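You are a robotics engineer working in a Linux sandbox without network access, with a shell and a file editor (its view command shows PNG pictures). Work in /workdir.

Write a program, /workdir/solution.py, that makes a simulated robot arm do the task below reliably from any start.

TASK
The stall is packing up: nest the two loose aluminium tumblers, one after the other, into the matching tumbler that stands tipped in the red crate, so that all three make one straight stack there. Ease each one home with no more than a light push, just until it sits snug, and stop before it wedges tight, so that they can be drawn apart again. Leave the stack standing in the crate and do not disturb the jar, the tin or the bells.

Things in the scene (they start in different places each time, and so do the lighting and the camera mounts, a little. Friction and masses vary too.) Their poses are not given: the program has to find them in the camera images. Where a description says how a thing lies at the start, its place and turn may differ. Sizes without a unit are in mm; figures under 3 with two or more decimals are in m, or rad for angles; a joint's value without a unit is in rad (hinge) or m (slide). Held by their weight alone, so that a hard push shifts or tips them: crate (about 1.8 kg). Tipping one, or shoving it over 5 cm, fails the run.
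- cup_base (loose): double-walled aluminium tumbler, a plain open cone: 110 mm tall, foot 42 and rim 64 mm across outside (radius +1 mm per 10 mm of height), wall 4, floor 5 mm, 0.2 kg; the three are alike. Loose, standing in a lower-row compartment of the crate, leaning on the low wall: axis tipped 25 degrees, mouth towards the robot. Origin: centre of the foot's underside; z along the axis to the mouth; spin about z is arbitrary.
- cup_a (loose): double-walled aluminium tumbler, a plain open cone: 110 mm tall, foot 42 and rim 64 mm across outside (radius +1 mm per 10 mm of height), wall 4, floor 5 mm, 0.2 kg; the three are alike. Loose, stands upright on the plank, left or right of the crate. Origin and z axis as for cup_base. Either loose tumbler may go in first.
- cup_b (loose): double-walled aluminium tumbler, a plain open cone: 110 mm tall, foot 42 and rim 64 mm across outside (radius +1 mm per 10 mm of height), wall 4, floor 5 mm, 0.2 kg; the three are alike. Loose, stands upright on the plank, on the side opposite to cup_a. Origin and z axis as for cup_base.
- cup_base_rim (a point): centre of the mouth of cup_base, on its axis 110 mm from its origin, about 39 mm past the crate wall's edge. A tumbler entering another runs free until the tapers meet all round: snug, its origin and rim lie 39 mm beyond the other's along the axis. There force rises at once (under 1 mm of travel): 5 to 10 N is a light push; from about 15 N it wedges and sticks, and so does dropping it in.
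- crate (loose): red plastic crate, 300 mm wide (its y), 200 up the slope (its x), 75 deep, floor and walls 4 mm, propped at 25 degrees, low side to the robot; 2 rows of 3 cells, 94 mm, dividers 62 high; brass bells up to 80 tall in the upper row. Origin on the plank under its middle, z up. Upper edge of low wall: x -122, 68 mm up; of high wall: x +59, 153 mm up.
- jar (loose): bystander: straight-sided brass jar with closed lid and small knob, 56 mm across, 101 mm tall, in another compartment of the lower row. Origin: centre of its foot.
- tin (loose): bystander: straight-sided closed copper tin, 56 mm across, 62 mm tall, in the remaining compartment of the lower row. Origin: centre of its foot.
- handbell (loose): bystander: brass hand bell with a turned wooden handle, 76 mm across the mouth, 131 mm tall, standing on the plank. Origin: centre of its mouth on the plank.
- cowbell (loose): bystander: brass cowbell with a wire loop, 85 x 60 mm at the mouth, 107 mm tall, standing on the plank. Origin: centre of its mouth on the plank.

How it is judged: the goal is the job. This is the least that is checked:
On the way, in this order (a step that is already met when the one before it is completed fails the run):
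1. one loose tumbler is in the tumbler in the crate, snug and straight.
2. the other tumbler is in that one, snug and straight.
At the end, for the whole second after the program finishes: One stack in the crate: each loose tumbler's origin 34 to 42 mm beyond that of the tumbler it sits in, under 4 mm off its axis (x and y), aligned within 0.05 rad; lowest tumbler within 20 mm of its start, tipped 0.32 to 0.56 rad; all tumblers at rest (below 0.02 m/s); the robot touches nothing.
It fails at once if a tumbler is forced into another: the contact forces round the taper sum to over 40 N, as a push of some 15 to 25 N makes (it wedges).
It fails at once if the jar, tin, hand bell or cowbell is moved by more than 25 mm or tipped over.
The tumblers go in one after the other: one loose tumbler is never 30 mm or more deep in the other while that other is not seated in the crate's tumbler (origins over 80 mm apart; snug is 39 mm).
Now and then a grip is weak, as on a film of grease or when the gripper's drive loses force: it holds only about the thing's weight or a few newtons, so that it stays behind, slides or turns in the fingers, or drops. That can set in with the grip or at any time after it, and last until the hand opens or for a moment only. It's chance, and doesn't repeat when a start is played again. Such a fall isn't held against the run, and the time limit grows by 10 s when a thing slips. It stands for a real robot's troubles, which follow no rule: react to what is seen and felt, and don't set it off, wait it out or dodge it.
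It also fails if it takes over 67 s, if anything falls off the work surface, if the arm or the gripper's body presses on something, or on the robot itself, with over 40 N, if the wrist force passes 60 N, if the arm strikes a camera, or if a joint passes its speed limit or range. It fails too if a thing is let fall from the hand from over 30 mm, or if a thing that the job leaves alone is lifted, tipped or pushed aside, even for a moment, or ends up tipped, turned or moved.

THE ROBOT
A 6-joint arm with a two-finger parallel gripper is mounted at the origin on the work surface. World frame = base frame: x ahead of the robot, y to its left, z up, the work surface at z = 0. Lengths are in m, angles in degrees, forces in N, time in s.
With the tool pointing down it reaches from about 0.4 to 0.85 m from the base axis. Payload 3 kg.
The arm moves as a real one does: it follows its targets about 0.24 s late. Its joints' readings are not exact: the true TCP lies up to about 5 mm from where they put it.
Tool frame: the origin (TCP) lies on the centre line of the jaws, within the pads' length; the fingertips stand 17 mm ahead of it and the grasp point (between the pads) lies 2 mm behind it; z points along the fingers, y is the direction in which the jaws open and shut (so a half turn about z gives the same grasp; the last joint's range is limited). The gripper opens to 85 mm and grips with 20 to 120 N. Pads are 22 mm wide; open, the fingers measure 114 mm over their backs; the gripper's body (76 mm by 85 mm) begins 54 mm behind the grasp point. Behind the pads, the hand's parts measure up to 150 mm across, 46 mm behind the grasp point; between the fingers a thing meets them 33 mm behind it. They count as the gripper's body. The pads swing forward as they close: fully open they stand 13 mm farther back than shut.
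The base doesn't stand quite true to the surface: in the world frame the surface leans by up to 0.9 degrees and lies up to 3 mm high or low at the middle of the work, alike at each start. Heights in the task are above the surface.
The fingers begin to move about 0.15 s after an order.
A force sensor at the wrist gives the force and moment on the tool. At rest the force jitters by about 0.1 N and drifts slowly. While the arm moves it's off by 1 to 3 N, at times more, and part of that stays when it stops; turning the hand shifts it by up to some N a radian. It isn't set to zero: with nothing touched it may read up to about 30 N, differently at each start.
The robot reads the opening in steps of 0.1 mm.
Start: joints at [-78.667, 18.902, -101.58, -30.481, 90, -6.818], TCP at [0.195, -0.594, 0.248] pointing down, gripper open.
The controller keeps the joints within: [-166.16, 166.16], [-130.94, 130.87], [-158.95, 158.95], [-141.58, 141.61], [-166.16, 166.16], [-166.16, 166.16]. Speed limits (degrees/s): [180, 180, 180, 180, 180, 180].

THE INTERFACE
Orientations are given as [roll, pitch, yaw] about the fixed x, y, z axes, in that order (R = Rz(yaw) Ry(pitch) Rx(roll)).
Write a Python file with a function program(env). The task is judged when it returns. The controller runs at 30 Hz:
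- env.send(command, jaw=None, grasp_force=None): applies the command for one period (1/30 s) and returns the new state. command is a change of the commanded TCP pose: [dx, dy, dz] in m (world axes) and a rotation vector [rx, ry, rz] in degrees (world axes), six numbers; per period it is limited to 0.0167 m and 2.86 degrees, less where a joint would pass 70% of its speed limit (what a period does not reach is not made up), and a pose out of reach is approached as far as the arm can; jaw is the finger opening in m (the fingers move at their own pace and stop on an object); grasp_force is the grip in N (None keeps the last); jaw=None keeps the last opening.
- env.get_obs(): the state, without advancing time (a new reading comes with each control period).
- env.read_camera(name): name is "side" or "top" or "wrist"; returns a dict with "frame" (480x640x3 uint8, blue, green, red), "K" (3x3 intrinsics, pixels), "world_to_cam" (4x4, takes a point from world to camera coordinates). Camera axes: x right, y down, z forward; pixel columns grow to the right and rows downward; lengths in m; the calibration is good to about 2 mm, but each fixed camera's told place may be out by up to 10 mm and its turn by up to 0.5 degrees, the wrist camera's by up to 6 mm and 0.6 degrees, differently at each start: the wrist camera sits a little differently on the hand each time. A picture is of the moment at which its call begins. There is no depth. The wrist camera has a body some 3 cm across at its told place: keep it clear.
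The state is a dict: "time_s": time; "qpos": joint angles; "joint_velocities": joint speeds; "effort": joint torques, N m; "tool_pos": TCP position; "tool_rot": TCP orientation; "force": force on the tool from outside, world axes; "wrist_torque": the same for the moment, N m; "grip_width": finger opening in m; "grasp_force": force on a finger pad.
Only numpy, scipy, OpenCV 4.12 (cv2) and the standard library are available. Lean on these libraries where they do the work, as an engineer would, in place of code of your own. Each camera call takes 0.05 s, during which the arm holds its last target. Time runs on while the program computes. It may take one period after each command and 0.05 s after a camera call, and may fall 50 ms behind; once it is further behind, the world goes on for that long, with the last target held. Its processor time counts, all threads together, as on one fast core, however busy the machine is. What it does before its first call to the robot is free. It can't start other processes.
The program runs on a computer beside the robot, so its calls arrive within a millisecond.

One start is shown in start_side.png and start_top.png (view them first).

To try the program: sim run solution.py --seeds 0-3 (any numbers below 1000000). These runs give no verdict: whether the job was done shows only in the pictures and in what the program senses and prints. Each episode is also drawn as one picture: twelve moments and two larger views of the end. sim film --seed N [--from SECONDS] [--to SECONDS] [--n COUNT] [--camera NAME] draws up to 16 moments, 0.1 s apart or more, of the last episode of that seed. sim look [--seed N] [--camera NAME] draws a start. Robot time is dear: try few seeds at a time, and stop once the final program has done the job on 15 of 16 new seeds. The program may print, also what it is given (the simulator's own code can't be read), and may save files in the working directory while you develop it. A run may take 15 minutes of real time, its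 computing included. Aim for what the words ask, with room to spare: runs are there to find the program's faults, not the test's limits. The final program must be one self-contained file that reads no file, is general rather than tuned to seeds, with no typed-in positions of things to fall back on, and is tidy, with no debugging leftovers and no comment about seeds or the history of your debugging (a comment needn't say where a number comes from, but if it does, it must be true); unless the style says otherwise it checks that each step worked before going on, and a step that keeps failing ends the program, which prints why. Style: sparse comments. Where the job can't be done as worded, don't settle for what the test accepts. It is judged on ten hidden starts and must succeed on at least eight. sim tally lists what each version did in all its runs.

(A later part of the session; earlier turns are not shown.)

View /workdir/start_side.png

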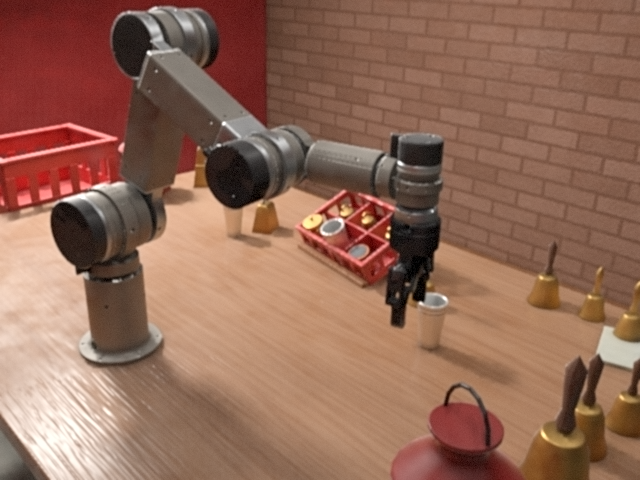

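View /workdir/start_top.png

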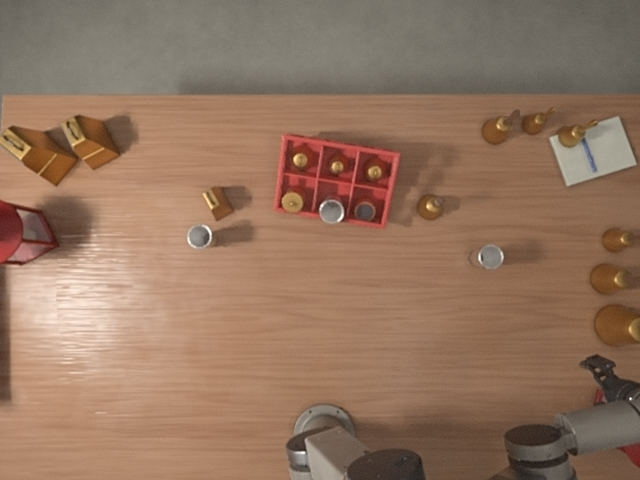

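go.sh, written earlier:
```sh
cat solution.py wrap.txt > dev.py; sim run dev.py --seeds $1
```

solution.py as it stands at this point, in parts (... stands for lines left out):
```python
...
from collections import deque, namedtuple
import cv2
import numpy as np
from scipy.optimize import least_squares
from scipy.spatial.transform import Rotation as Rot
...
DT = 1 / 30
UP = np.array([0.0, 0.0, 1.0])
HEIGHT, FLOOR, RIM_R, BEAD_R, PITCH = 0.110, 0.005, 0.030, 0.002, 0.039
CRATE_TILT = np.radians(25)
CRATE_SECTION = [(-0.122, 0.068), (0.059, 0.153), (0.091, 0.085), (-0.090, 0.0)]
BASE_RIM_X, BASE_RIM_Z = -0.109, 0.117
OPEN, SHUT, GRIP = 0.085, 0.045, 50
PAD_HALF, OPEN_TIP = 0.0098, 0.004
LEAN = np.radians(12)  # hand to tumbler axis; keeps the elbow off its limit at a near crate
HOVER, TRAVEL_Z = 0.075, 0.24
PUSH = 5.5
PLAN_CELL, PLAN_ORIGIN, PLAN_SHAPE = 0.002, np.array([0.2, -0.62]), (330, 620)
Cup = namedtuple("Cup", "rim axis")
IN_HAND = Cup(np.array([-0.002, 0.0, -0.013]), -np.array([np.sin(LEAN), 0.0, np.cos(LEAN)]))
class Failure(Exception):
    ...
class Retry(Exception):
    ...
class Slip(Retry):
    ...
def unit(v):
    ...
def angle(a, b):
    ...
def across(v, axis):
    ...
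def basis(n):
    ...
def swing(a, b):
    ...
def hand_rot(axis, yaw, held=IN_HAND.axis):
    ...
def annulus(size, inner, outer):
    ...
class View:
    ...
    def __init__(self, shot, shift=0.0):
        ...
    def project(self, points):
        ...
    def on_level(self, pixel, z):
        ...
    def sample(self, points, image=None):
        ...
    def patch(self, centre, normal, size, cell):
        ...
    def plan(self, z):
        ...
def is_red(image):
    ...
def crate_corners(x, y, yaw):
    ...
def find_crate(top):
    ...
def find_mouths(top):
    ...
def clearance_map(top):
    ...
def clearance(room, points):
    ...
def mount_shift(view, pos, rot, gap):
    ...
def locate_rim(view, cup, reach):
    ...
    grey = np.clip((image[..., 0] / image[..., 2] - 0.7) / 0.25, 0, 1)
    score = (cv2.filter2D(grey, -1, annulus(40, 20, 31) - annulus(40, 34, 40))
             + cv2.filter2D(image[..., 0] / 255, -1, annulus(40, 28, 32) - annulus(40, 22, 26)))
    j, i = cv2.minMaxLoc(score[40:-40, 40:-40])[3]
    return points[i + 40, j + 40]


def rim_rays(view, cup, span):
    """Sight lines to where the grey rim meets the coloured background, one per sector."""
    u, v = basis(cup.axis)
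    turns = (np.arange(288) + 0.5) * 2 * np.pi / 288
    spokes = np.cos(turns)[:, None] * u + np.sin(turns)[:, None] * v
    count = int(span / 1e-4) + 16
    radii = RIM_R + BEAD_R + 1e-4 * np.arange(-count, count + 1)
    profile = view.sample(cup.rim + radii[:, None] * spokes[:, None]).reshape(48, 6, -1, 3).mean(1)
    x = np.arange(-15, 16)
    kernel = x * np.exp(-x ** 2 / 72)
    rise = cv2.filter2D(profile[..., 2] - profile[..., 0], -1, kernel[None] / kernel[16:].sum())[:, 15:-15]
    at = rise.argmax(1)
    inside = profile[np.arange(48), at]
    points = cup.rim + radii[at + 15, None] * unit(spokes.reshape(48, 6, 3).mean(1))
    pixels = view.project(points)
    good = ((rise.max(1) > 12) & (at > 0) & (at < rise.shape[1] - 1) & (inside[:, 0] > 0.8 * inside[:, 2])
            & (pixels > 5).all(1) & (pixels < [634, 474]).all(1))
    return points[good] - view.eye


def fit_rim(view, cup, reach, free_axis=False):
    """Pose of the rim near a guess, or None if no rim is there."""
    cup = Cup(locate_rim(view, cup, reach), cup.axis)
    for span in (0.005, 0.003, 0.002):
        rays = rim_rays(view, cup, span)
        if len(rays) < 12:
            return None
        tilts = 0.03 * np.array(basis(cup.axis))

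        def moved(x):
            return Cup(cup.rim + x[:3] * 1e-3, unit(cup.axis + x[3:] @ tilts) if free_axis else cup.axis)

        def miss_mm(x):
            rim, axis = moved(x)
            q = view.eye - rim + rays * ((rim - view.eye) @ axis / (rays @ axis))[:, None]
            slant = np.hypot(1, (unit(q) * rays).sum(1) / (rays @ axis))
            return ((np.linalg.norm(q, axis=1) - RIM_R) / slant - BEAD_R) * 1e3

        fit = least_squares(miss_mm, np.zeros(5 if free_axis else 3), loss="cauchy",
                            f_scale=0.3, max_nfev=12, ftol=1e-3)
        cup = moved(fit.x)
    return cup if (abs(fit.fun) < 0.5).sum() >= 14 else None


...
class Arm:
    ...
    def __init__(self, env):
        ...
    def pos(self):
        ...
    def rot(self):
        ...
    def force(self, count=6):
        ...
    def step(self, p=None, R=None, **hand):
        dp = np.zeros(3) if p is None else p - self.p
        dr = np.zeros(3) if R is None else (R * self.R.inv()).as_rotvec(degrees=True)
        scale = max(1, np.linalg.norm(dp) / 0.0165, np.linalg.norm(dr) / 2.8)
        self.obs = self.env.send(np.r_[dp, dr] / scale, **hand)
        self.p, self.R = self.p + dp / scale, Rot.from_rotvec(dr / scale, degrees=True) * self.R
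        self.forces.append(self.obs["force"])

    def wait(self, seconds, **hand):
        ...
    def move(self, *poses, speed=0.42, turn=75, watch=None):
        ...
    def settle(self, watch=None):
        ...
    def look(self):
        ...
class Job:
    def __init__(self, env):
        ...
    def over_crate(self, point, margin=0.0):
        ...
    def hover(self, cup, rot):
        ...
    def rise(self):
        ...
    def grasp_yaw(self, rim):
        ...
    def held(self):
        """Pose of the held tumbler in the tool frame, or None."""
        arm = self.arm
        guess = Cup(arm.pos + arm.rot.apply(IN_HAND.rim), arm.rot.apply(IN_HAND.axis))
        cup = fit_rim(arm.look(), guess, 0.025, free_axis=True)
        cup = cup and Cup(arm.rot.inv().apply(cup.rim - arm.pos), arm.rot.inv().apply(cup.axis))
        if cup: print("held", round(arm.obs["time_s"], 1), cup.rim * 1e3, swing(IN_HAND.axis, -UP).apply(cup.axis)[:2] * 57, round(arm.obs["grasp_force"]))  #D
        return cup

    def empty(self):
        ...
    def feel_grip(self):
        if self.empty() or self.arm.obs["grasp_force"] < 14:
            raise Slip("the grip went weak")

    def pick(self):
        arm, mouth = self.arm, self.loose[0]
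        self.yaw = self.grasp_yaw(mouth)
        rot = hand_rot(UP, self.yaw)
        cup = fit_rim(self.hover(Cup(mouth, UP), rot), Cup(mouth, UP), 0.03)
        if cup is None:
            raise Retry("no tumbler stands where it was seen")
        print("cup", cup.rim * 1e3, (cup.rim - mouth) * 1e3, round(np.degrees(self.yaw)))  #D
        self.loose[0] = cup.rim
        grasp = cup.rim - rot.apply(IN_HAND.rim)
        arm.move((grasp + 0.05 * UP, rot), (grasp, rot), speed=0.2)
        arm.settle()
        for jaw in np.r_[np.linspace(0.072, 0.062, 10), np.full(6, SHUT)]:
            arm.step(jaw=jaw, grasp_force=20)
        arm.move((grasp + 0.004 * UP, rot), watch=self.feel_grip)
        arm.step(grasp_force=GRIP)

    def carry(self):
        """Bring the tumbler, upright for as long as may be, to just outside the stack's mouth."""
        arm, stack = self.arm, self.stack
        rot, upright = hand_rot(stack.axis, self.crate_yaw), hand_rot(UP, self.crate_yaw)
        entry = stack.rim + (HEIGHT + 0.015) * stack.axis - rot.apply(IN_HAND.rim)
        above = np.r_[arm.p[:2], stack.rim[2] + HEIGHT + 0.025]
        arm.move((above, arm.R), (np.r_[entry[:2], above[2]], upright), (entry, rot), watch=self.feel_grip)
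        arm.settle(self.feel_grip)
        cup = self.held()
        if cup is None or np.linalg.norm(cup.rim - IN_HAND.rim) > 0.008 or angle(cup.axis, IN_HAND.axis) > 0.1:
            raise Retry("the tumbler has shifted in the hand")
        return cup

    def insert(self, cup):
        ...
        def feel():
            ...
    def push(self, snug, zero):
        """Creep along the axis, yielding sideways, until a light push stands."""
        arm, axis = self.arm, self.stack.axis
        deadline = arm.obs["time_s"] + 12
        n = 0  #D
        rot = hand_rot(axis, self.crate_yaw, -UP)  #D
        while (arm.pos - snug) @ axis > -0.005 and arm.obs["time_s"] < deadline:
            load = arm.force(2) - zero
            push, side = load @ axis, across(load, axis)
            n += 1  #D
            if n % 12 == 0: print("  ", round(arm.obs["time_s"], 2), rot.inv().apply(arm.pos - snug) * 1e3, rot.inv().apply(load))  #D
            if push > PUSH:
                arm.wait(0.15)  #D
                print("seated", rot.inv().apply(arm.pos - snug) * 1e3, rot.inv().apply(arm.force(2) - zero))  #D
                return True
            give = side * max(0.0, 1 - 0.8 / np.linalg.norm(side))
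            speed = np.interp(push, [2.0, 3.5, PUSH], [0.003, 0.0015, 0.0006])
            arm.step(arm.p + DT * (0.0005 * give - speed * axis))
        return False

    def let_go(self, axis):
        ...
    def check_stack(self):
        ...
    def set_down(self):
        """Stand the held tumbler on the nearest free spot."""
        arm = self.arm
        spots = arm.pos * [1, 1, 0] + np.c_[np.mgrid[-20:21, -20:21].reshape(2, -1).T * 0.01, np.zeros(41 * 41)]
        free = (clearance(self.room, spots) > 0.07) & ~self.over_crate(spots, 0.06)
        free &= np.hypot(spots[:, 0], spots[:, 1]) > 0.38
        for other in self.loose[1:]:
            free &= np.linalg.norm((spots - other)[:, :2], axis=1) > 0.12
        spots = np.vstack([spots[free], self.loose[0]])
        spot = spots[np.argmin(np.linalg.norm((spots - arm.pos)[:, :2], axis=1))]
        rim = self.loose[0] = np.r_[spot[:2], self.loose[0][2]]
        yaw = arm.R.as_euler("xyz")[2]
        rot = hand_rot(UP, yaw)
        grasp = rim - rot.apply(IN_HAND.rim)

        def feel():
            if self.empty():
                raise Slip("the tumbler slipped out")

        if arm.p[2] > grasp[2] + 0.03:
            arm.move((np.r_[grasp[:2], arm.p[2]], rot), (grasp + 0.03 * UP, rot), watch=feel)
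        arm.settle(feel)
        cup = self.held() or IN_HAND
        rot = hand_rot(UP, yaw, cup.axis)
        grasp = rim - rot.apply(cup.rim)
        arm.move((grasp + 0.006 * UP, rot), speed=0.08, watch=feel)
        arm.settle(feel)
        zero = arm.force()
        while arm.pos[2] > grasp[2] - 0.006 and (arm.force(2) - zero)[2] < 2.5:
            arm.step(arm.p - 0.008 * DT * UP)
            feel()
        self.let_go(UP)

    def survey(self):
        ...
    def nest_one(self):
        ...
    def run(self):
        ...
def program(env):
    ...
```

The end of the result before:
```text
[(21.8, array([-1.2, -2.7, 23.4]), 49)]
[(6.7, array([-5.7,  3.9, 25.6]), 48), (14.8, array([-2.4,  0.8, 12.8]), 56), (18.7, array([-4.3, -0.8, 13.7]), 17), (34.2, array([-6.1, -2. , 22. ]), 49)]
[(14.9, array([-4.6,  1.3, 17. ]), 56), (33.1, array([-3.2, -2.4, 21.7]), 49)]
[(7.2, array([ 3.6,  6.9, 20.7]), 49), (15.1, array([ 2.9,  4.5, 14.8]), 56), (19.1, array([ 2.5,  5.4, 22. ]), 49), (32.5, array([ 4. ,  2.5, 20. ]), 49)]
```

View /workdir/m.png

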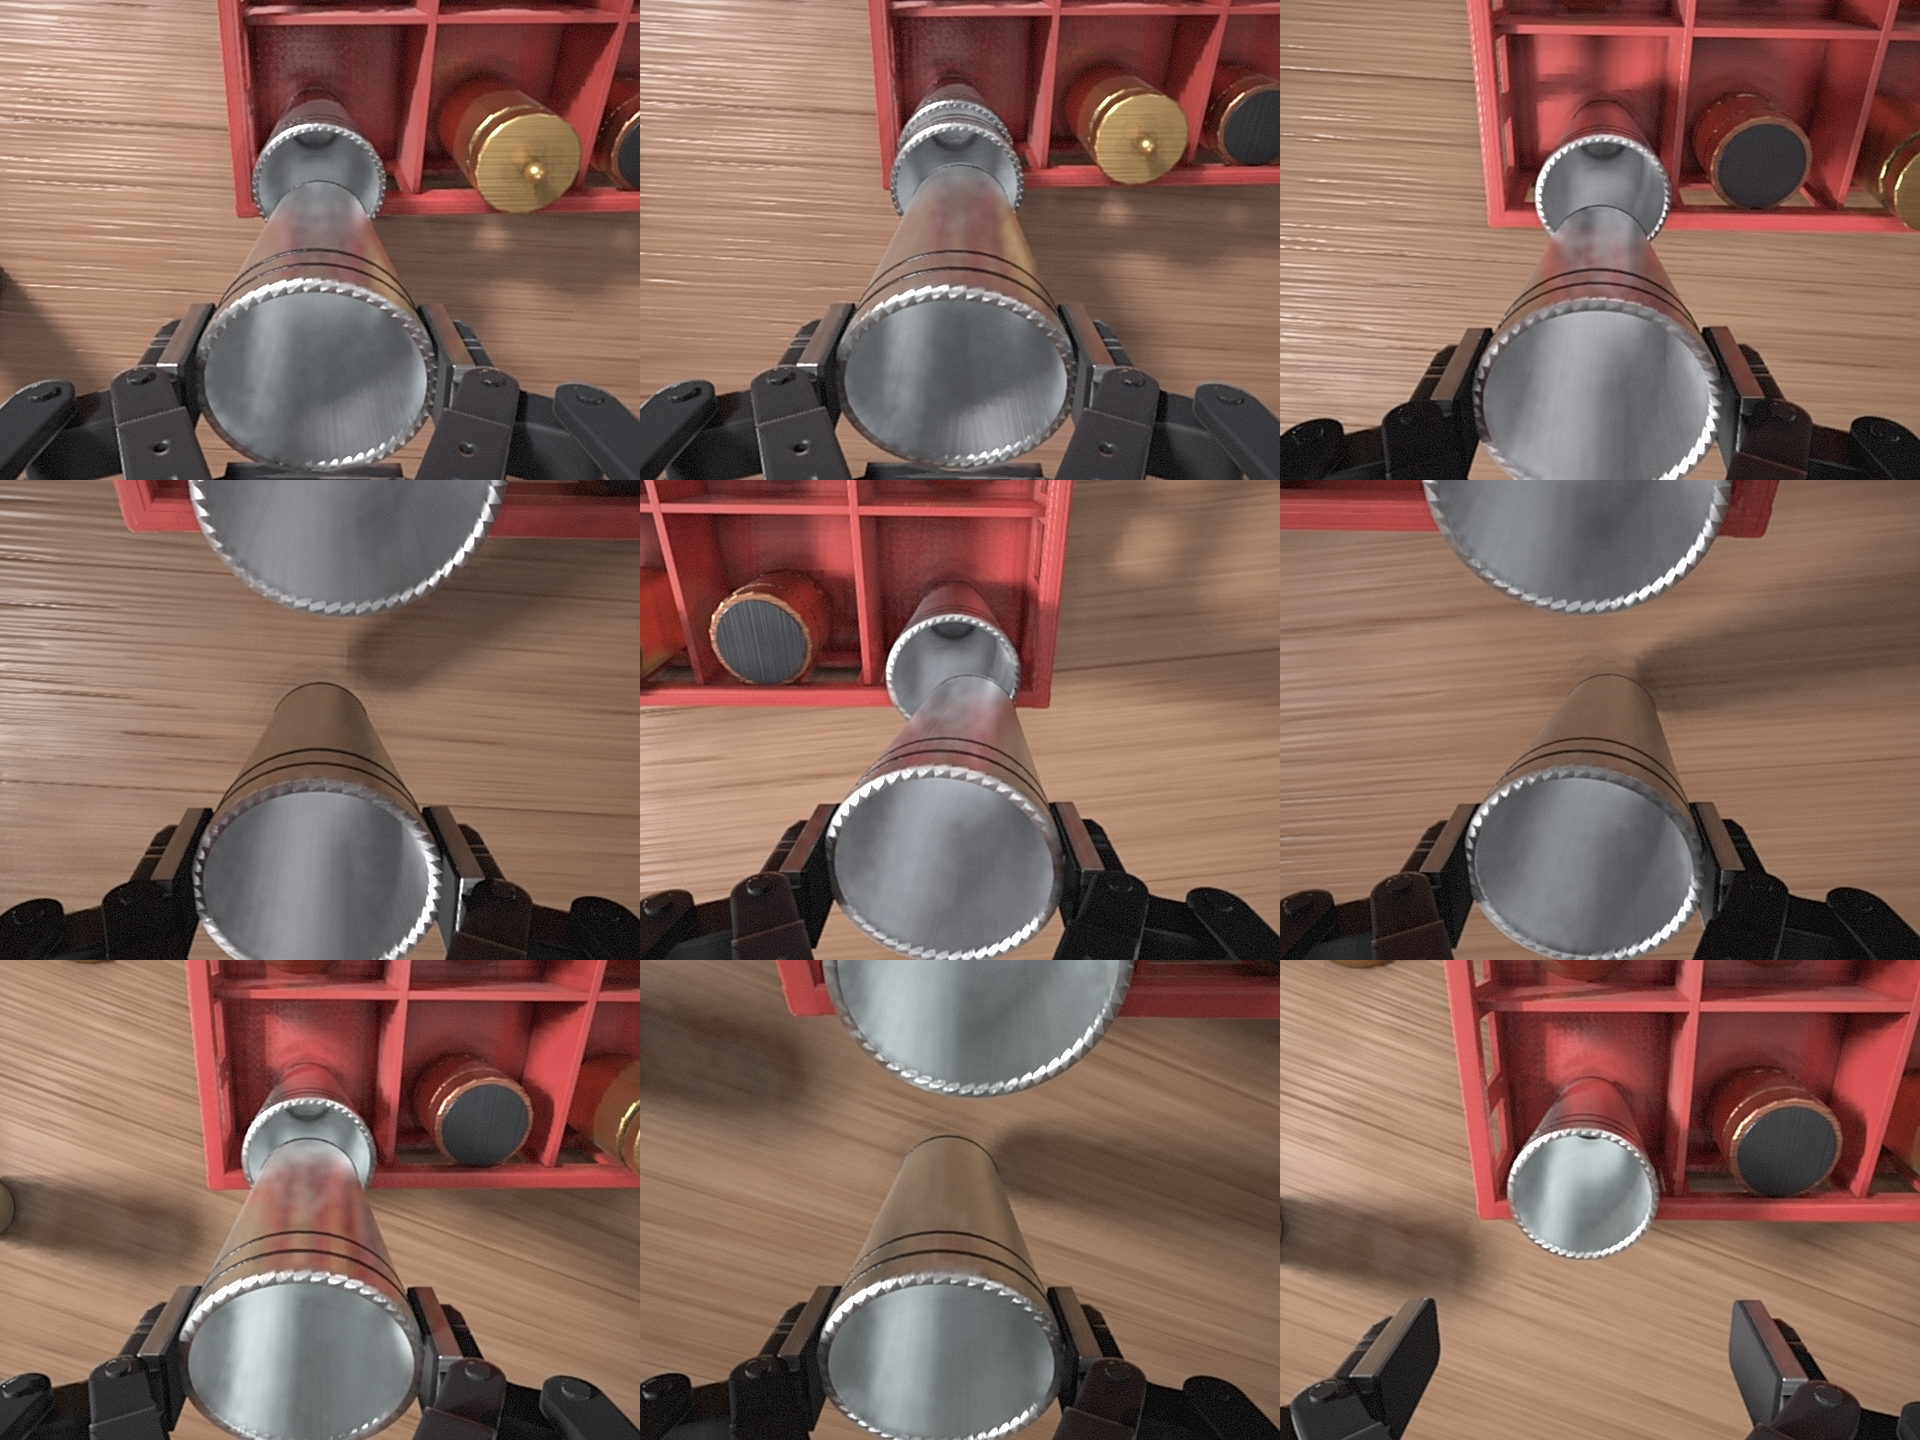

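```bash
cd /workdir; python3 -c "
import cv2,numpy as np,pickle,glob
np.set_printoptions(precision=1,suppress=True)
for f,a,b in (('172653',6.2,8.6),('168472',5.9,7.6),('170932',6.2,8.)):
 D=pickle.load(open(f'd/r_{f}.pk','rb'));print(f)
 for l in D['log'][::2]:
  if a<l['time_s']<b: print(round(l['time_s'],2),l['tool_pos']*1e3,l['force'],l['wrist_torque']*100,round(l['grip_width']*1e3,1),round(l['grasp_force'],1),l.get('k_jaw'))
 print([(round(l['grip_width']*1e3,1),round(l['grasp_force'])) for l in D['log'] if b<l['time_s']<11][::3])
"
```

```text
172653
6.25 [ 500.2 -295.7  101.3] [ 1.2 -9.9 -1.8] [-58.  -27.2  32.3] 85.3 0.0 None
6.32 [ 499.9 -295.5   99.2] [ 0.7 -9.7 -1.9] [-57.  -25.5  33. ] 85.3 0.0 None
6.38 [ 499.7 -295.4   97.9] [ 1.3 -9.8 -1.5] [-57.3 -24.9  34. ] 85.3 0.0 None
6.45 [ 499.5 -295.2   97.1] [ 1.3 -9.8 -1.6] [-55.5 -25.9  31.3] 85.3 0.0 None
6.52 [ 499.4 -295.2   96.6] [ 1.6 -9.7 -1.4] [-55.  -29.9  31.6] 85.3 0.0 None
6.58 [ 499.3 -295.1   96.3] [ 1.4 -9.7 -1.2] [-56.8 -24.9  31.9] 85.3 0.0 None
6.65 [ 499.3 -295.1   96.1] [ 1.7 -9.8 -1.3] [-57.7 -27.5  33.7] 85.3 0.0 0.07088888888888889
6.72 [ 499.2 -295.    96. ] [  1.4 -10.1  -1.2] [-57.5 -27.4  32.9] 85.3 0.0 0.06866666666666667
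6.78 [ 499.2 -295.    95.9] [  1.5 -10.   -1.3] [-56.7 -27.3  32.9] 79.9 0.0 0.06644444444444444
6.85 [ 499.2 -295.    95.9] [ 1.7 -9.9 -1.4] [-58.4 -28.1  33.3] 70.9 0.0 0.06422222222222222
6.92 [ 499.1 -295.    95.8] [  1.5 -10.   -1.5] [-57.3 -28.5  33.5] 66.9 0.0 0.062
6.98 [ 499.1 -295.    95.8] [ 1.6 -9.9 -1.4] [-57.6 -28.   31.4] 64.6 0.0 0.045
7.05 [ 499.2 -295.    95.9] [ 1.6 -7.9  7.8] [-22.3   4.2  25.9] 62.5 16.6 0.045
7.12 [ 499.4 -295.1   96. ] [ 1.  -7.5  6.4] [-5.   3.  24.7] 62.4 20.0 0.045
7.18 [ 499.4 -295.1   96. ] [ 1.  -7.3  6.4] [-6.3  4.5 23.9] 62.4 20.0 None
7.25 [ 499.3 -295.1   96. ] [  0.9 -10.   -1.4] [-58.5 -21.5  33.5] 62.4 21.7 None
7.32 [ 499.3 -295.1   96. ] [ 1.2 -9.8 -1.6] [-58.7 -25.6  32.7] 62.3 22.1 None
7.38 [ 499.3 -295.1   96. ] [  1.3 -10.   -1.8] [-58.2 -28.3  33.5] 62.3 22.1 None
7.45 [ 499.3 -295.1   96. ] [  1.3 -10.4  -1.7] [-61.5 -28.3  33.2] 61.6 54.4 None
7.52 [ 498.7 -294.7   95.7] [  2.  -11.   -0.2] [-90.4 -33.1  39.1] 61.6 54.6 None
7.58 [ 497.7 -294.    96.8] [  1.4 -10.8  -4.3] [-61.1 -35.3  33.7] 61.6 54.6 None
7.65 [ 496.3 -293.   101. ] [ 1.  -9.7 -5.4] [-55.5 -32.3  30.4] 61.4 54.6 None
7.72 [ 496.1 -292.8  110.5] [  1.6 -10.   -4.6] [-57.6 -33.2  34.6] 61.4 54.6 None
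7.78 [ 496.7 -293.3  125.1] [  1.5 -10.2  -3.5] [-59.2 -34.5  33.6] 61.4 54.6 None
7.85 [ 497.4 -293.8  143.2] [  1.4 -11.7  -4.7] [-61.9 -35.   36.3] 61.4 54.6 None
7.92 [ 498.  -294.1  163.6] [  4.  -10.6  -4. ] [-60.8 -33.2  35.5] 61.4 54.6 None
7.98 [ 497.6 -293.9  184.4] [  2.  -10.   -3.2] [-61.3 -38.   33.9] 61.4 54.6 None
8.05 [ 496.7 -291.5  203.2] [  3.6 -10.4  -2.4] [-72.5 -30.2  35. ] 61.4 54.6 None
8.12 [ 496.1 -284.5  217.9] [  2.2 -12.5  -2.5] [-67.1 -28.1  35.3] 61.4 54.6 None
8.18 [ 495.9 -274.   228.3] [  1.5 -10.7  -3.7] [-65.  -26.4  35.9] 61.4 54.6 None
8.25 [ 497.9 -261.   237.8] [ 2.7 -9.4 -1.5] [-68.4 -34.7  34.4] 61.4 54.6 None
8.32 [ 498.9 -243.4  242.6] [  1.8 -10.9  -2.3] [-64.8 -32.1  34.7] 61.4 54.6 None
8.38 [ 499.4 -222.8  244.9] [  1.1 -10.8  -5.5] [-65.3 -33.1  35.2] 61.4 54.6 None
8.45 [ 500.  -200.   246.2] [ 2.4 -9.6 -3.8] [-63.3 -34.1  32.4] 61.4 54.6 None
8.52 [ 500.8 -175.4  247.1] [-0.1 -9.7 -4.1] [-60.6 -32.8  34.3] 61.4 54.6 None
8.58 [ 501.5 -149.5  247.5] [ 3.  -8.  -2.5] [-60.6 -32.6  33.4] 61.4 54.6 None
[(61.4, 55), (61.4, 55), (61.4, 55), (61.4, 55), (61.4, 55), (61.4, 55), (61.4, 55), (61.4, 55), (61.4, 55), (61.4, 55), (61.4, 55), (61.4, 55), (61.4, 55), (61.4, 55), (61.4, 55), (61.4, 55), (61.4, 55), (61.4, 55), (61.4, 55), (61.4, 55), (61.4, 55), (61.4, 55), (61.4, 55), (61.4, 55)]
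168472
5.96 [ 397.6 -245.5   97.1] [-6.8  8.5  1.6] [ 15.3   6.1 -42.8] 85.3 0.0 0.07088888888888889
6.03 [ 397.6 -245.5   96.9] [-6.9  8.4  1.5] [ 17.5   6.5 -43.2] 85.3 0.0 0.06866666666666667
6.09 [ 397.5 -245.4   96.9] [-6.9  8.4  1.9] [ 16.4   5.8 -41.9] 79.9 0.0 0.06644444444444444
6.16 [ 397.5 -245.4   96.8] [-6.8  8.7  1.5] [ 17.1   4.5 -41.6] 70.9 0.0 0.06422222222222222
6.22 [ 397.4 -245.4   96.8] [-6.8  8.5  1.4] [ 18.    5.4 -42. ] 66.9 0.0 0.062
6.29 [ 397.4 -245.4   96.7] [-6.7  8.7  1.6] [ 19.2   8.1 -42.9] 64.6 0.0 0.045
6.36 [ 397.5 -245.4   96.9] [-6.8 11.5 12.7] [ 68.1  49.8 -51.7] 62.5 17.0 0.045
6.42 [ 397.7 -245.5   97. ] [-7.6 11.9 10.4] [ 88.7  49.  -53.8] 62.4 19.7 0.045
6.49 [ 397.7 -245.5   97. ] [-7.6 11.9 10.5] [ 88.2  49.5 -55. ] 62.4 19.7 None
6.56 [ 397.7 -245.5   97. ] [-7.7 11.9 10.4] [ 88.2  47.7 -53.5] 62.4 19.7 None
6.62 [ 397.7 -245.5   97. ] [-7.6 11.9 10.5] [ 90.   48.7 -53.9] 62.4 19.7 None
6.69 [ 397.7 -245.5   97. ] [-7.7 11.7 10.4] [ 89.3  48.4 -54.6] 62.4 19.7 None
6.76 [ 397.8 -245.4   97.2] [-7.8 12.  13.7] [ 89.   71.9 -54.6] 61.6 51.3 None
6.83 [ 397.5 -245.2   97.3] [-6.   7.1  5.4] [-27.9   6.1 -39. ] 61.6 53.2 None
6.89 [ 396.4 -244.4   98. ] [-6.8  7.7 -1.3] [ 15.2  -3.3 -40.8] 61.4 54.6 None
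6.96 [ 394.5 -243.   101.7] [-7.6  9.  -1. ] [ 21.5   3.9 -42.8] 61.4 54.6 None
7.03 [ 394.5 -243.   111.1] [-7.9  9.  -1.6] [ 18.2  -0.3 -42.1] 61.4 54.7 None
7.09 [ 395.3 -243.5  125.4] [-7.9  9.  -1.1] [ 16.5  -1.7 -42. ] 61.4 54.7 None
7.16 [ 396.2 -244.3  143.3] [-6.2  7.8 -0.5] [ 16.9  -2.1 -43.3] 61.4 54.6 None
7.22 [ 396.9 -244.8  163.5] [-6.5  8.4 -2.1] [ 15.5  -4.3 -42.4] 61.4 54.6 None
7.29 [ 397.  -244.4  184.2] [-6.9  7.   1.4] [  5.8   3.4 -41.3] 61.4 54.7 None
7.36 [ 397.9 -239.3  203.1] [-7.3  7.3  2.9] [  3.7   1.3 -39.9] 61.4 54.7 None
7.42 [ 399.4 -229.3  217.9] [-6.9  8.3  2. ] [  3.2   4.1 -38.3] 61.4 54.7 None
7.49 [ 402.1 -214.2  227.9] [-6.   6.2 -0.4] [  4.6   2.5 -40.1] 61.4 54.7 None
7.56 [ 405.7 -195.3  234.2] [-8.   5.3 -1. ] [  9.1   1.3 -39.4] 61.4 54.7 None
[(61.4, 55), (61.4, 55), (61.4, 55), (61.4, 55), (61.4, 55), (61.4, 55), (61.4, 55), (61.4, 55), (61.4, 55), (61.4, 55), (61.4, 55), (61.4, 55), (61.4, 55), (61.4, 55), (61.4, 55), (61.7, 42), (61.4, 55), (61.4, 55), (61.4, 55), (61.4, 55), (61.4, 55), (61.4, 55), (61.4, 55), (61.4, 55), (61.4, 55), (61.4, 55), (61.4, 55), (61.4, 55), (61.4, 55), (61.4, 55), (61.4, 55), (61.4, 55), (61.4, 55), (61.4, 55)]
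170932
6.26 [ 560.8 -382.3   97.9] [ 0.7 -5.5  1.1] [-14.4 -16.2  -3.9] 85.3 0.0 0.06977777777777777
6.33 [ 560.8 -382.2   97.8] [ 0.6 -5.7  0.7] [-13.9 -17.3  -3.5] 84.0 0.0 0.06755555555555555
6.39 [ 560.8 -382.2   97.7] [ 0.6 -5.6  1. ] [-14.1 -16.7  -4.2] 75.5 0.0 0.06533333333333333
6.46 [ 560.8 -382.2   97.7] [ 0.5 -5.7  0.9] [-14.1 -16.8  -2.9] 68.1 0.0 0.06311111111111112
6.53 [ 560.7 -382.2   97.6] [ 0.6 -5.6  0.9] [-15.2 -17.   -2.6] 65.7 0.0 0.045
6.59 [ 560.7 -382.2   97.6] [ 0.4 -6.1  1.6] [-19.6 -11.9  -2.4] 63.5 0.9 0.045
6.66 [ 561.  -382.3   97.8] [ 1.  -3.2  9.2] [37.6 12.3 -9.5] 62.4 20.0 0.045
6.72 [ 561.  -382.3   97.9] [ 0.8 -3.   9. ] [ 39.1  11.8 -11.7] 62.4 20.1 None
6.79 [ 561.  -382.3   97.8] [ 0.6 -3.1  9. ] [ 39.4  11.3 -11.8] 62.4 20.1 None
6.86 [ 560.9 -382.3   97.8] [ 1.  -5.   1.1] [ -6.7 -16.2  -4.2] 62.3 22.2 None
6.92 [ 560.9 -382.3   97.8] [ 0.9 -5.4  0.5] [ -8.8 -20.1  -5.4] 62.3 22.2 None
6.99 [ 560.9 -382.3   97.8] [ 0.9 -5.3  1.3] [ -7.  -15.1  -5.1] 62.0 30.6 None
7.06 [ 560.9 -382.3   97.8] [ 1.1 -5.3  1.3] [ -9.2 -18.2  -5.7] 62.0 30.6 None
7.12 [ 560.2 -381.7   97.2] [ 1.1 -5.8  1.8] [-22.4 -21.7  -4. ] 62.0 30.8 None
7.19 [ 558.9 -380.7   98.9] [ 0.9 -5.9 -1.9] [-15.4 -28.7  -2.5] 62.0 30.6 None
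7.26 [ 557.9 -379.9  105.4] [ 0.6 -5.6 -2.7] [-13.1 -23.2  -4.7] 62.0 30.6 None
7.33 [ 558.3 -380.2  118. ] [ 1.1 -4.5 -2.5] [-16.  -24.   -3.8] 62.0 30.5 None
7.39 [ 558.9 -380.7  134.8] [ 0.6 -5.5 -3.8] [-17.  -24.2  -3.7] 62.0 30.5 None
7.46 [ 559.5 -381.2  154.4] [ 0.7 -6.7 -2.2] [-17.5 -25.8  -4. ] 62.0 30.5 None
7.53 [ 559.3 -381.   175.4] [ 0.9 -7.  -0.8] [-19.3 -25.2  -2.8] 62.0 30.5 None
7.59 [ 557.5 -379.6  195.6] [ 1.8 -5.3  0.4] [-19.7 -29.3  -2.9] 62.0 30.5 None
7.66 [ 554.2 -375.8  212.8] [ 0.  -4.8 -2.2] [-19.9 -14.2  -2.4] 62.0 30.5 None
7.72 [ 552.5 -368.9  228.5] [ 2.3 -7.6 -0.5] [-28.4 -20.9  -0.9] 62.0 30.4 None
7.79 [ 548.9 -357.1  238. ] [ 2.  -6.8 -0.6] [-22.9 -22.4  -2.9] 62.0 30.2 None
7.86 [ 543.6 -341.4  242.8] [ 2.2 -6.3  0.3] [-23.1 -26.2  -2.6] 62.0 29.8 None
7.92 [ 537.1 -321.7  244.9] [ 0.6 -6.  -1.5] [-21.1 -26.2  -3.5] 62.0 28.1 None
7.99 [ 530.2 -299.9  246. ] [ 0.1 -7.1  1.5] [-19.2 -21.7  -3.4] 62.0 28.3 None
[(62.0, 28), (62.0, 28), (62.0, 28), (62.0, 28), (62.0, 28), (62.0, 28), (62.0, 28), (62.0, 28), (62.0, 28), (61.3, 55), (61.3, 55), (61.3, 55), (61.3, 55), (61.3, 55), (61.3, 55), (61.3, 55), (61.3, 55), (61.3, 55), (61.3, 55), (61.3, 55), (61.3, 55), (61.3, 55), (61.3, 55), (61.3, 55), (61.3, 55), (61.3, 55), (61.3, 55), (61.3, 55), (61.3, 55), (61.3, 55)]
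```

```bash
cd /workdir; cat > slips.py <<'E'
import numpy as np,pickle,sys
for f in sys.argv[1:]:
 D=pickle.load(open(f'd/r_{f}.pk','rb'));g=20;tg=0;ev=[];jaw=1
 for l in D['log']:
  t=l['time_s']
  if l.get('k_grasp_force') and l['k_grasp_force']!=g: g=l['k_grasp_force'];tg=t
  if l.get('k_jaw') is not None and l['k_jaw']!=jaw: jaw=l['k_jaw'];tg=t;t0=t
  if jaw<.05 and t-tg>.25 and l['grasp_force']<.93*g: ev.append((round(t,2),round(t-t0,1),round(l['grasp_force']),round(l['grip_width']*1e3,1),round(l['tool_pos'][2]*1e3)))
 print(f,len(ev),ev[:8],'...',ev[8::10][:10],ev[-1:])
E
python3 slips.py 172653 168472 170932 172901
```

```text
172653 0 [] ... [] []
168472 1 [(9.12, 2.9, 42, 61.7, 219)] ... [] [(9.12, 2.9, 42, 61.7, 219)]
170932 49 [(7.26, 0.7, 31, 62.0, 105), (7.29, 0.8, 31, 62.0, 111), (7.33, 0.8, 31, 62.0, 118), (7.36, 0.8, 31, 62.0, 126), (7.39, 0.9, 31, 62.0, 135), (7.42, 0.9, 31, 62.0, 144), (7.46, 0.9, 31, 62.0, 154), (7.49, 1.0, 31, 62.0, 165)] ... [(7.53, 1.0, 31, 62.0, 175), (7.86, 1.3, 30, 62.0, 243), (8.19, 1.7, 28, 62.0, 249), (8.53, 2.0, 28, 62.0, 249), (8.86, 2.3, 27, 62.0, 236)] [(8.86, 2.3, 27, 62.0, 236)]
172901 0 [] ... [] []
```

```bash
cd /workdir; cat > t6.py <<'E'
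from solution import *
import solution as S
import pickle,sys
np.set_printoptions(precision=1,suppress=True)
I=[]
for fn in ('172653','168472','170932','172901'):
    D=pickle.load(open(f'd/r_{fn}.pk','rb'))
    def pr(o): return o['tool_pos'],Rot.from_euler('xyz',o['tool_rot'],degrees=True)
    n,o,c=D['S'][1]; sh=mount_shift(View(c),*pr(o),o['grip_width'])
    for n,o,c in D['S']:
        if n!='wrist' or o['grip_width']>.07: continue
        p,R=pr(o); v=View(c,R.apply(sh)); g=Cup(p+R.apply(IN_HAND.rim),R.apply(IN_HAND.axis))
        l=locate_rim(v,g,.025); cup=fit_rim(v,g,.025,True)
        print(fn,R.inv().apply(l-p)*1e3,R.inv().apply(cup.rim-p)*1e3,swing(IN_HAND.axis,-UP).apply(R.inv().apply(cup.axis))[:2]*57)
        im=c['frame'].copy()
        for q in v.project(rim_rays(v,cup,.002)+v.eye): cv2.circle(im,tuple(q.round().astype(int)),2,(0,255,0),-1)
        u,w=basis(cup.axis); t=np.linspace(0,6.28,40)[:,None]
        for q in v.project(cup.rim-.11*cup.axis+.021*(np.cos(t)*u+np.sin(t)*w)): cv2.circle(im,tuple(q.round().astype(int)),1,(255,0,0),-1)
        I.append(im[130:,140:500])
I+=[I[0]*0]*5
cv2.imwrite('m.png',np.vstack([np.hstack(I[i:i+5]) for i in range(0,15,5)]))
E
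python3 t6.py
```

View /workdir/m.png

```text
172653 [ -0.    0.1 -13.4] [ -2.   -0.3 -13.1] [ 5.4 -1.5]
172653 [ -1.    0.1 -13.2] [ -2.3  -0.4 -13.2] [ 0.6 -1.7]
168472 [ -0.    0.1 -13.4] [ -2.4  -0.  -10.4] [10.2 -0.4]
168472 [ -1.    0.1 -13.2] [ -2.4  -0.1 -10.6] [ 9.2 -0.4]
168472 [ -2.9  -1.1 -12.8] [ -3.5  -0.1 -12.1] [ 2.7 -0.3]
168472 [ -2.   0. -13.] [ -2.6  -0.1 -12.2] [ 2.1 -0.7]
170932 [  2.8  -1.4 -14. ] [  2.4  -1.3 -12.1] [ 4.4 -5.7]
170932 [  1.9  -0.4 -13.8] [  1.9  -1.3 -11.7] [ 4.4 -5.7]
170932 [ -1.1  -1.1 -13.2] [ -1.9  -0.6 -13.2] [ 1.1 -0.7]
170932 [ -2.1  -2.  -13. ] [ -2.2  -0.6 -13.6] [ 1.3 -1.2]
172901 [  0.2  -0.3 -13.5] [  6.6   0.4 -23.9] [-6.8 -0.5]
172901 [ -0.7  -0.6 -13.3] [ -1.7  -0.3 -12.9] [ 0.4 -0.7]
172901 [ -0.8  -0.6 -13.3] [ -2.2  -0.5 -13.7] [ 1.  -1.2]
172901 [ -0.8  -0.6 -13.3] [ -2.5  -0.5 -13. ] [ 1.5 -1.1]
```

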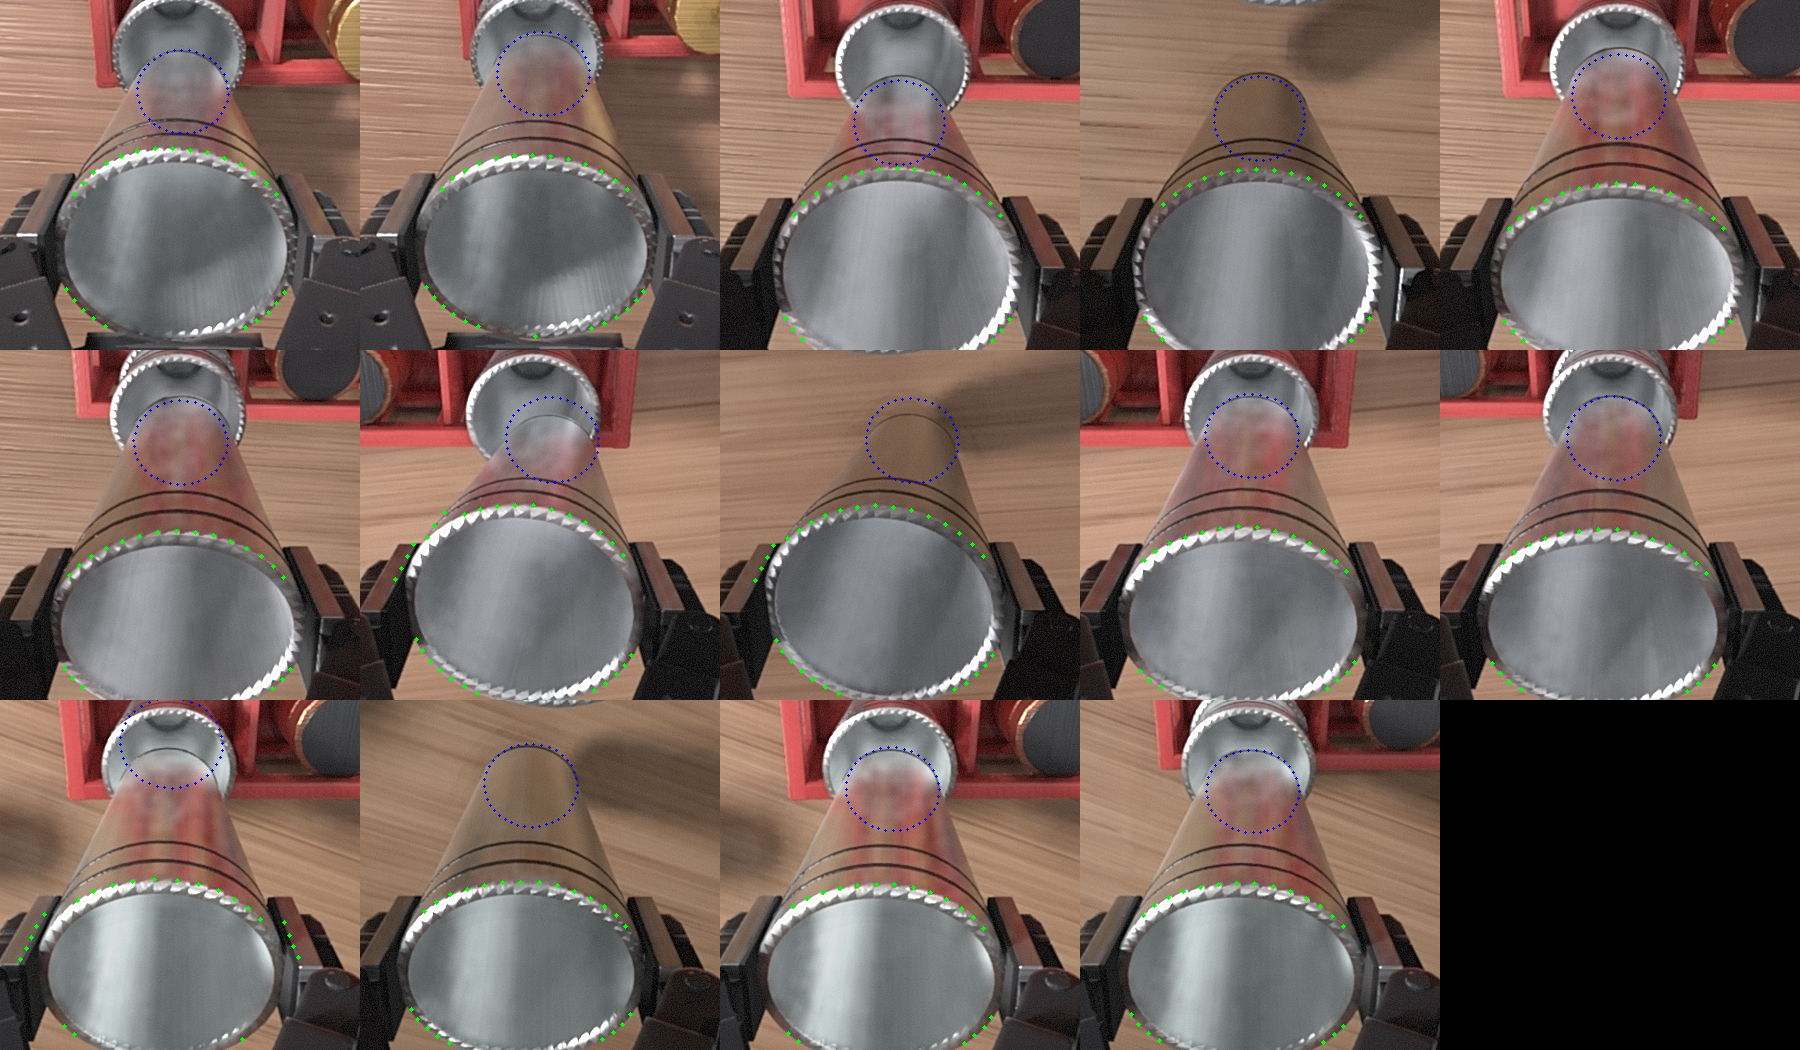

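```bash
cd /workdir; python3 - <<'E'
s=open('solution.py').read()
def R(a,b):
    global s
    assert a in s,a
    s=s.replace(a,b)
R("def rim_rays(view, cup, span):","def rim_rays(view, cup, span, jaws):")
R('''    points = cup.rim + radii[at + 15, None] * unit(spokes.reshape(48, 6, 3).mean(1))
''','''    spokes = unit(spokes.reshape(48, 6, 3).mean(1))
    points = cup.rim + radii[at + 15, None] * spokes
''')
R('''    return points[good] - view.eye''','''    if jaws is not None:
        good &= abs(spokes @ jaws) < 0.86
    return points[good] - view.eye''')
R("def fit_rim(view, cup, reach, free_axis=False):","def fit_rim(view, cup, reach, free_axis=False, jaws=None):")
R("rim_rays(view, cup, span)\n","rim_rays(view, cup, span, jaws)\n")
R("0.025, free_axis=True)","0.025, free_axis=True, jaws=arm.rot.apply([0, 1, 0]))")
R("(inside[:, 0] > 0.8 * inside[:, 2])","(inside[:, 0] > 0.8 * inside[:, 2] + 3)")
R('''        self.forces.append(self.obs["force"])
''','''        self.forces.append(self.obs["force"])
        self.grips.append(self.obs["grasp_force"])
''')
R('''maxlen=6)
''','''maxlen=6)
        self.grips = deque([0.0], maxlen=3)
''')
R('''self.arm.obs["grasp_force"] < 14:''','''max(self.arm.grips) < 0.75 * GRIP:''')
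R('''        arm.move((grasp + 0.004 * UP, rot), watch=self.feel_grip)
        arm.step(grasp_force=GRIP)
''','''        arm.move((grasp + 0.003 * UP, rot))
        arm.wait(0.15, grasp_force=GRIP)
        self.feel_grip()
''')
R("~self.over_crate(spots, 0.06)","~self.over_crate(spots, 0.07)")
R('''> 0.38
        for other in self.loose[1:]:
            free &= np.linalg.norm((spots - other)[:, :2], axis=1) > 0.12''','''> 0.37
        for other in self.loose[1:] + [self.stack.rim]:
            free &= np.linalg.norm((spots - other)[:, :2], axis=1) > 0.14''')
R("0.008 * DT * UP","0.005 * DT * UP")
R("angle(cup.axis, IN_HAND.axis) > 0.1","angle(cup.axis, IN_HAND.axis) > 0.09")
R("            if n % 12 == 0: print","            if 0: print")
open('solution.py','w').write(s)
E
cat >> wrap.txt <<'E'
        g=20;tg=0;ev=[];jaw=1
        for l in e.log:
            t=l['time_s']
            if l.get('k_grasp_force') and l['k_grasp_force']!=g: g=l['k_grasp_force'];tg=t
            if l.get('k_jaw') is not None and l['k_jaw']!=jaw: jaw=l['k_jaw'];tg=t;t0=t
            if jaw<.05 and t-tg>.25 and l['grasp_force']<.93*g: ev.append((round(t,2),round(t-t0,1),round(l['grasp_force']),round(l['grip_width']*1e3,1),round(l['tool_pos'][2]*1e3)))
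        if ev: print('WEAK',len(ev),ev[:6],'...',ev[6::10][:8],ev[-1:])
E
sed -i 's/rim_rays(v,cup,.002)/rim_rays(v,cup,.002,R.apply([0,1,0]))/; s/fit_rim(v,g,.025,True)/fit_rim(v,g,.025,True,R.apply([0,1,0]))/' t6.py; python3 t6.py; sh go.sh 9-16 | grep -v drawn
```

```text
172653 [ -0.    0.1 -13.4] [ -3.2   0.2 -10.2] [ 5.9 -4.1]
172653 [ -1.    0.1 -13.2] [ -2.6  -0.4 -12.7] [ 1.  -1.7]
168472 [ -0.    0.1 -13.4] [ -2.5  -0.  -10.2] [10.1 -0.3]
168472 [ -1.    0.1 -13.2] [ -2.5  -0.1 -10.4] [ 9.3 -0.3]
168472 [ -2.9  -1.1 -12.8] [ -3.8  -0.1 -11.6] [ 2.9 -0.3]
168472 [ -2.   0. -13.] [ -3.   -0.1 -11.6] [ 2.5 -0.7]
170932 [  2.8  -1.4 -14. ] [ 0.6 -0.8 -9.7] [ 6.2 -5.3]
170932 [  1.9  -0.4 -13.8] [-0.3 -0.8 -8.6] [ 6.9 -5.2]
170932 [ -1.1  -1.1 -13.2] [ -2.   -0.6 -13. ] [ 1.3 -0.7]
170932 [ -2.1  -2.  -13. ] [ -2.   -0.6 -13.8] [ 1.  -1.1]
172901 [  0.2  -0.3 -13.5] [ -1.6  -1.  -11.9] [0.1 1.4]
172901 [ -0.7  -0.6 -13.3] [ -1.3  -0.4 -13.5] [-0.  -0.6]
172901 [ -0.8  -0.6 -13.3] [ -2.2  -0.6 -13.7] [ 1.  -1.1]
172901 [ -0.8  -0.6 -13.3] [ -2.5  -0.5 -12.9] [ 1.5 -1. ]
seed 9: ran (33.81 s, 0.09 s of it while the program computed)
  peaks (forces smoothed over 0.04 s; joint_speed as a share of its limit): {'wrist_N': 24.37, 'joint_speed': 0.6}
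  printed:
    base [530.   38.4 112.6] [-0.5 -2.3] [-0.4 -3.   3.5] 29
    cup [ 440.8 -347.8  110.6] [-11.2  -7.8   0.6] 29
    held 10.7 [ -2.7  -0.5 -11.6] [ 1.7 -0.9] 55
    seated [ 0.2 -0.2 -2.4] [ 0.1 -1.1 -6.1]
    pushed True
    STEP 1 [  0.9   0.2 -40.1] [-0.2 -1.3]
    cup [454.  319.7 103.2] [ -8.  -10.3  -6.8] 29
    held 24.4 [ -4.3  -0.4 -11.7] [ 2.9 -1.4] 55
    seated [-1.3  0.1  2.2] [ -2.1  -0.7 -10.1]
    pushed True
    STEP 1 [ -0.6  -0.2 -37.5] [ 0.3 -1.1]
    Done: the three tumblers are nested.
    d/r_174720.pk qmin [-144.3  -90.4   78.7  -70.6] qmax [-101.6   -7.9  100.6   -1.1]
seed 10: ran (48.28 s, 0.1 s of it while the program computed)
  peaks (forces smoothed over 0.04 s; joint_speed as a share of its limit): {'wrist_N': 25.79, 'joint_speed': 0.62}
  printed:
    base [615.5 115.5 111.6] [-1.4 -0.7] [ 3.3  3.2 -0.3] 1
    cup [ 535.7 -208.4  107.2] [-0.3 -6.4 -2.8] 1
    held 11.0 [ -2.6  -0.5 -12.3] [ 1.4 -1. ] 55
    seated [ 0.  -0.2 -0.2] [-0.   2.1 -8.5]
    pushed True
    STEP 1 [ -0.8  -0.4 -38.9] [-1.1 -0.6]
    cup [364.7 330.  103.6] [ 2.7 -6.  -6.4] 1
    22.6 s: the grip went weak
    held 24.1 [-1.5 -0.7 -9.8] [-0.1 -6.1] 55
    cup [366.1 332.6 103.5] [ 1.2  1.8 -0. ] 1
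    30.5 s: the grip went weak
    held 30.8 [ -1.4  -0.2 -13.3] [-1.3 -0.9] 10
    cup [364.5 336.2 103.6] [-0.3  3.2  0. ] 1
    held 40.1 [ -2.9  -0.5 -12.6] [ 1.5 -1.6] 55
    seated [ 0.4  0.7 -1.3] [-0.2 -0.9 -7.8]
    pushed True
    STEP 1 [  0.1   0.6 -40.7] [-1.1 -0.6]
    Done: the three tumblers are nested.
    d/r_177028.pk qmin [-142.1  -84.5   84.6  -26.8] qmax [-100.4   -7.5  101.2   30.6]
    WEAK 12 [(22.52, 1.1, 25, 62.1, 158), (22.55, 1.1, 17, 62.4, 170), (22.58, 1.1, 16, 62.5, 182), (22.62, 1.2, 14, 62.5, 194), (30.35, 0.4, 13, 62.7, 91), (30.65, 0.7, 10, 62.8, 91)] ... [(30.68, 0.8, 10, 62.8, 91)] [(30.9, 1.0, 10, 62.8, 92)]
seed 11: ran (33.36 s, 0.11 s of it while the program computed)
  peaks (forces smoothed over 0.04 s; joint_speed as a share of its limit): {'wrist_N': 19.92, 'joint_speed': 0.62}
  printed:
    base [577.8  -9.3 113.7] [-0.9 -2. ] [ 4.4 -2.2  0.3] 4
    cup [ 430.3 -429.5  111.3] [ 6.3 -3.5  1.3] 4
    held 11.3 [ -1.6  -0.6 -12.3] [ 1.4 -1.1] 55
    seated [-0.2  1.3 -5.2] [ 0.6 -2.7 -5.9]
    pushed True
    STEP 1 [  0.3   0.  -39.1] [-0.2 -1.9]
    cup [376.6 238.7 104.1] [10.6 -5.3 -5.9] 4
    held 24.1 [-4.2 -1.1 -8.9] [-1.7  1.2] 55
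    seated [-0.4 -1.5 -4.1] [-1.3 -1.3 -5.4]
    pushed True
    STEP 1 [ -0.7   0.  -38.4] [-0.2 -1.8]
    Done: the three tumblers are nested.
    d/r_174560.pk qmin [-141.2  -88.4   80.5  -52.1] qmax [-100.    -7.1   94.    17.9]
seed 12: ran (13.34 s, 0.09 s of it while the program computed)
  peaks (forces smoothed over 0.04 s; joint_speed as a share of its limit): {'wrist_N': 22.86, 'joint_speed': 0.62}
  printed:
    base [574.1  83.7 114. ] [-1.3 -3. ] [-2.4 -0.1  5.6] 0
    cup [ 477.8 -328.3  110.3] [ -2.2 -12.3   0.3] 0
    held 11.4 [-3.2  0.2 -9.4] [ 2. -3.] 55
    Stopped: the tumbler met something on its way in
    d/r_171548.pk qmin [-144.6  -79.7   82.5  -38.5] qmax [-101.6  -13.4   92.9    3.2]
seed 13: ran (33.46 s, 0.07 s of it while the program computed)
  peaks (forces smoothed over 0.04 s; joint_speed as a share of its limit): {'wrist_N': 21.52, 'joint_speed': 0.62}
  printed:
    base [619.7 -32.5 113. ] [-1.1 -2.7] [-0.2 -3.5  4.5] -9
    cup [ 533.  -320.5  108.6] [-13.  -10.5  -1.4] -9
    held 10.4 [ -2.8  -0.4 -12.7] [ 0.8 -1.1] 55
    seated [ 0.1 -1.  -1.4] [-0.4 -0.7 -7.4]
    pushed True
    STEP 1 [  0.3  -0.  -39.8] [-1.1 -2.3]
    cup [549.3 364.3 102.5] [ -8.7 -13.7  -7.5] -9
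    held 25.1 [ -3.2  -0.2 -12.5] [ 0.8 -2.4] 55
    seated [-0.2  0.2 -0.8] [-0.7  2.3 -6.9]
    pushed True
    STEP 1 [  0.2  -0.4 -40.1] [-0.6 -1.7]
    Done: the three tumblers are nested.
    d/r_176905.pk qmin [-134.5  -82.5   84.6  -26.2] qmax [-84.3  -5.9  96.8  34.5]
seed 14: ran (34.51 s, 0.06 s of it while the program computed)
  peaks (forces smoothed over 0.04 s; joint_speed as a share of its limit): {'wrist_N': 22.06, 'joint_speed': 0.62}
  printed:
    base [541.7  33.5 113.2] [-1.  -1.8] [ 2.2 -1.9  3.2] -15
    cup [ 394.3 -393.   109.8] [-7.7 -9.  -0.2] -15
    held 11.5 [ -2.7  -0.3 -12.5] [ 1.4 -0.9] 55
    seated [ 0.2 -0.3 -0.3] [ -0.6   2.5 -10.5]
    pushed True
    STEP 1 [ -0.6  -1.  -39.1] [-1.  -1.8]
    cup [567.9 360.8 102.9] [  3.9 -13.2  -7.1] -5
    held 26.2 [ -3.3  -0.3 -12.3] [ 1.6 -1.5] 55
    seated [-0.1 -0.2 -1.4] [ 0.2  2.  -7.1]
    pushed True
    STEP 1 [ -0.1  -1.  -40.2] [-0.8 -2. ]
    Done: the three tumblers are nested.
    d/r_175273.pk qmin [-146.6  -92.8   83.2  -34.5] qmax [-81.7  -6.3  96.   29.9]
seed 15: ran (15.31 s, 0.06 s of it while the program computed)
  peaks (forces smoothed over 0.04 s; joint_speed as a share of its limit): {'wrist_N': 22.56, 'joint_speed': 0.59}
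  printed:
    base [549.2 191.1 111.8] [-0.6 -1.8] [-1.4  4.8  5.6] -17
    cup [ 455.8 -293.5  109.2] [-6.2 -1.5 -0.8] -17
    held 12.1 [ -2.3   0.  -10.4] [ 1.1 -3.2] 55
    Stopped: the tumbler met something on its way in
    d/r_176772.pk qmin [-149.8  -81.8   80.7  -21.5] qmax [-101.6  -14.3   94.5   34.8]
seed 16: ran (46.48 s, 0.07 s of it while the program computed)
  peaks (forces smoothed over 0.04 s; joint_speed as a share of its limit): {'wrist_N': 21.96, 'joint_speed': 0.62}
  printed:
    base [486.8  87.6 113.9] [-0.6 -2.4] [2.8 0.5 5.1] 0
    cup [ 482.8 -338.2  109.6] [ 2.8  3.8 -0.4] 0
    held 11.5 [ -2.8  -0.6 -11.6] [ 2.7 -1.4] 55
    seated [-1.1  0.  -0.6] [-0.6 -0.9 -5.9]
    pushed True
    STEP 1 [ -0.8  -0.  -38.4] [-0.7 -1.8]
    cup [498.3 331.  103.1] [ 8.3  5.  -6.9] -50
    26.5 s: the tumbler has shifted in the hand
    held 28.9 [ -3.2  -0.5 -13.2] [ 0.  -1.4] 55
    cup [343.6 152.2 107.1] [2.7 2.7 3.9] 0
    held 37.7 [ -3.2  -0.5 -11.6] [ 2.8 -1.7] 55
    seated [-0.7  0.4 -1.5] [-0.6 -1.6 -5.8]
    pushed True
    STEP 1 [ -0.1   0.1 -39.7] [-0.3 -2. ]
    Done: the three tumblers are nested.
    d/r_171639.pk qmin [-154.6 -103.5   82.3  -39.8] qmax [-101.6   -7.4  101.4   71.7]
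8 run
```

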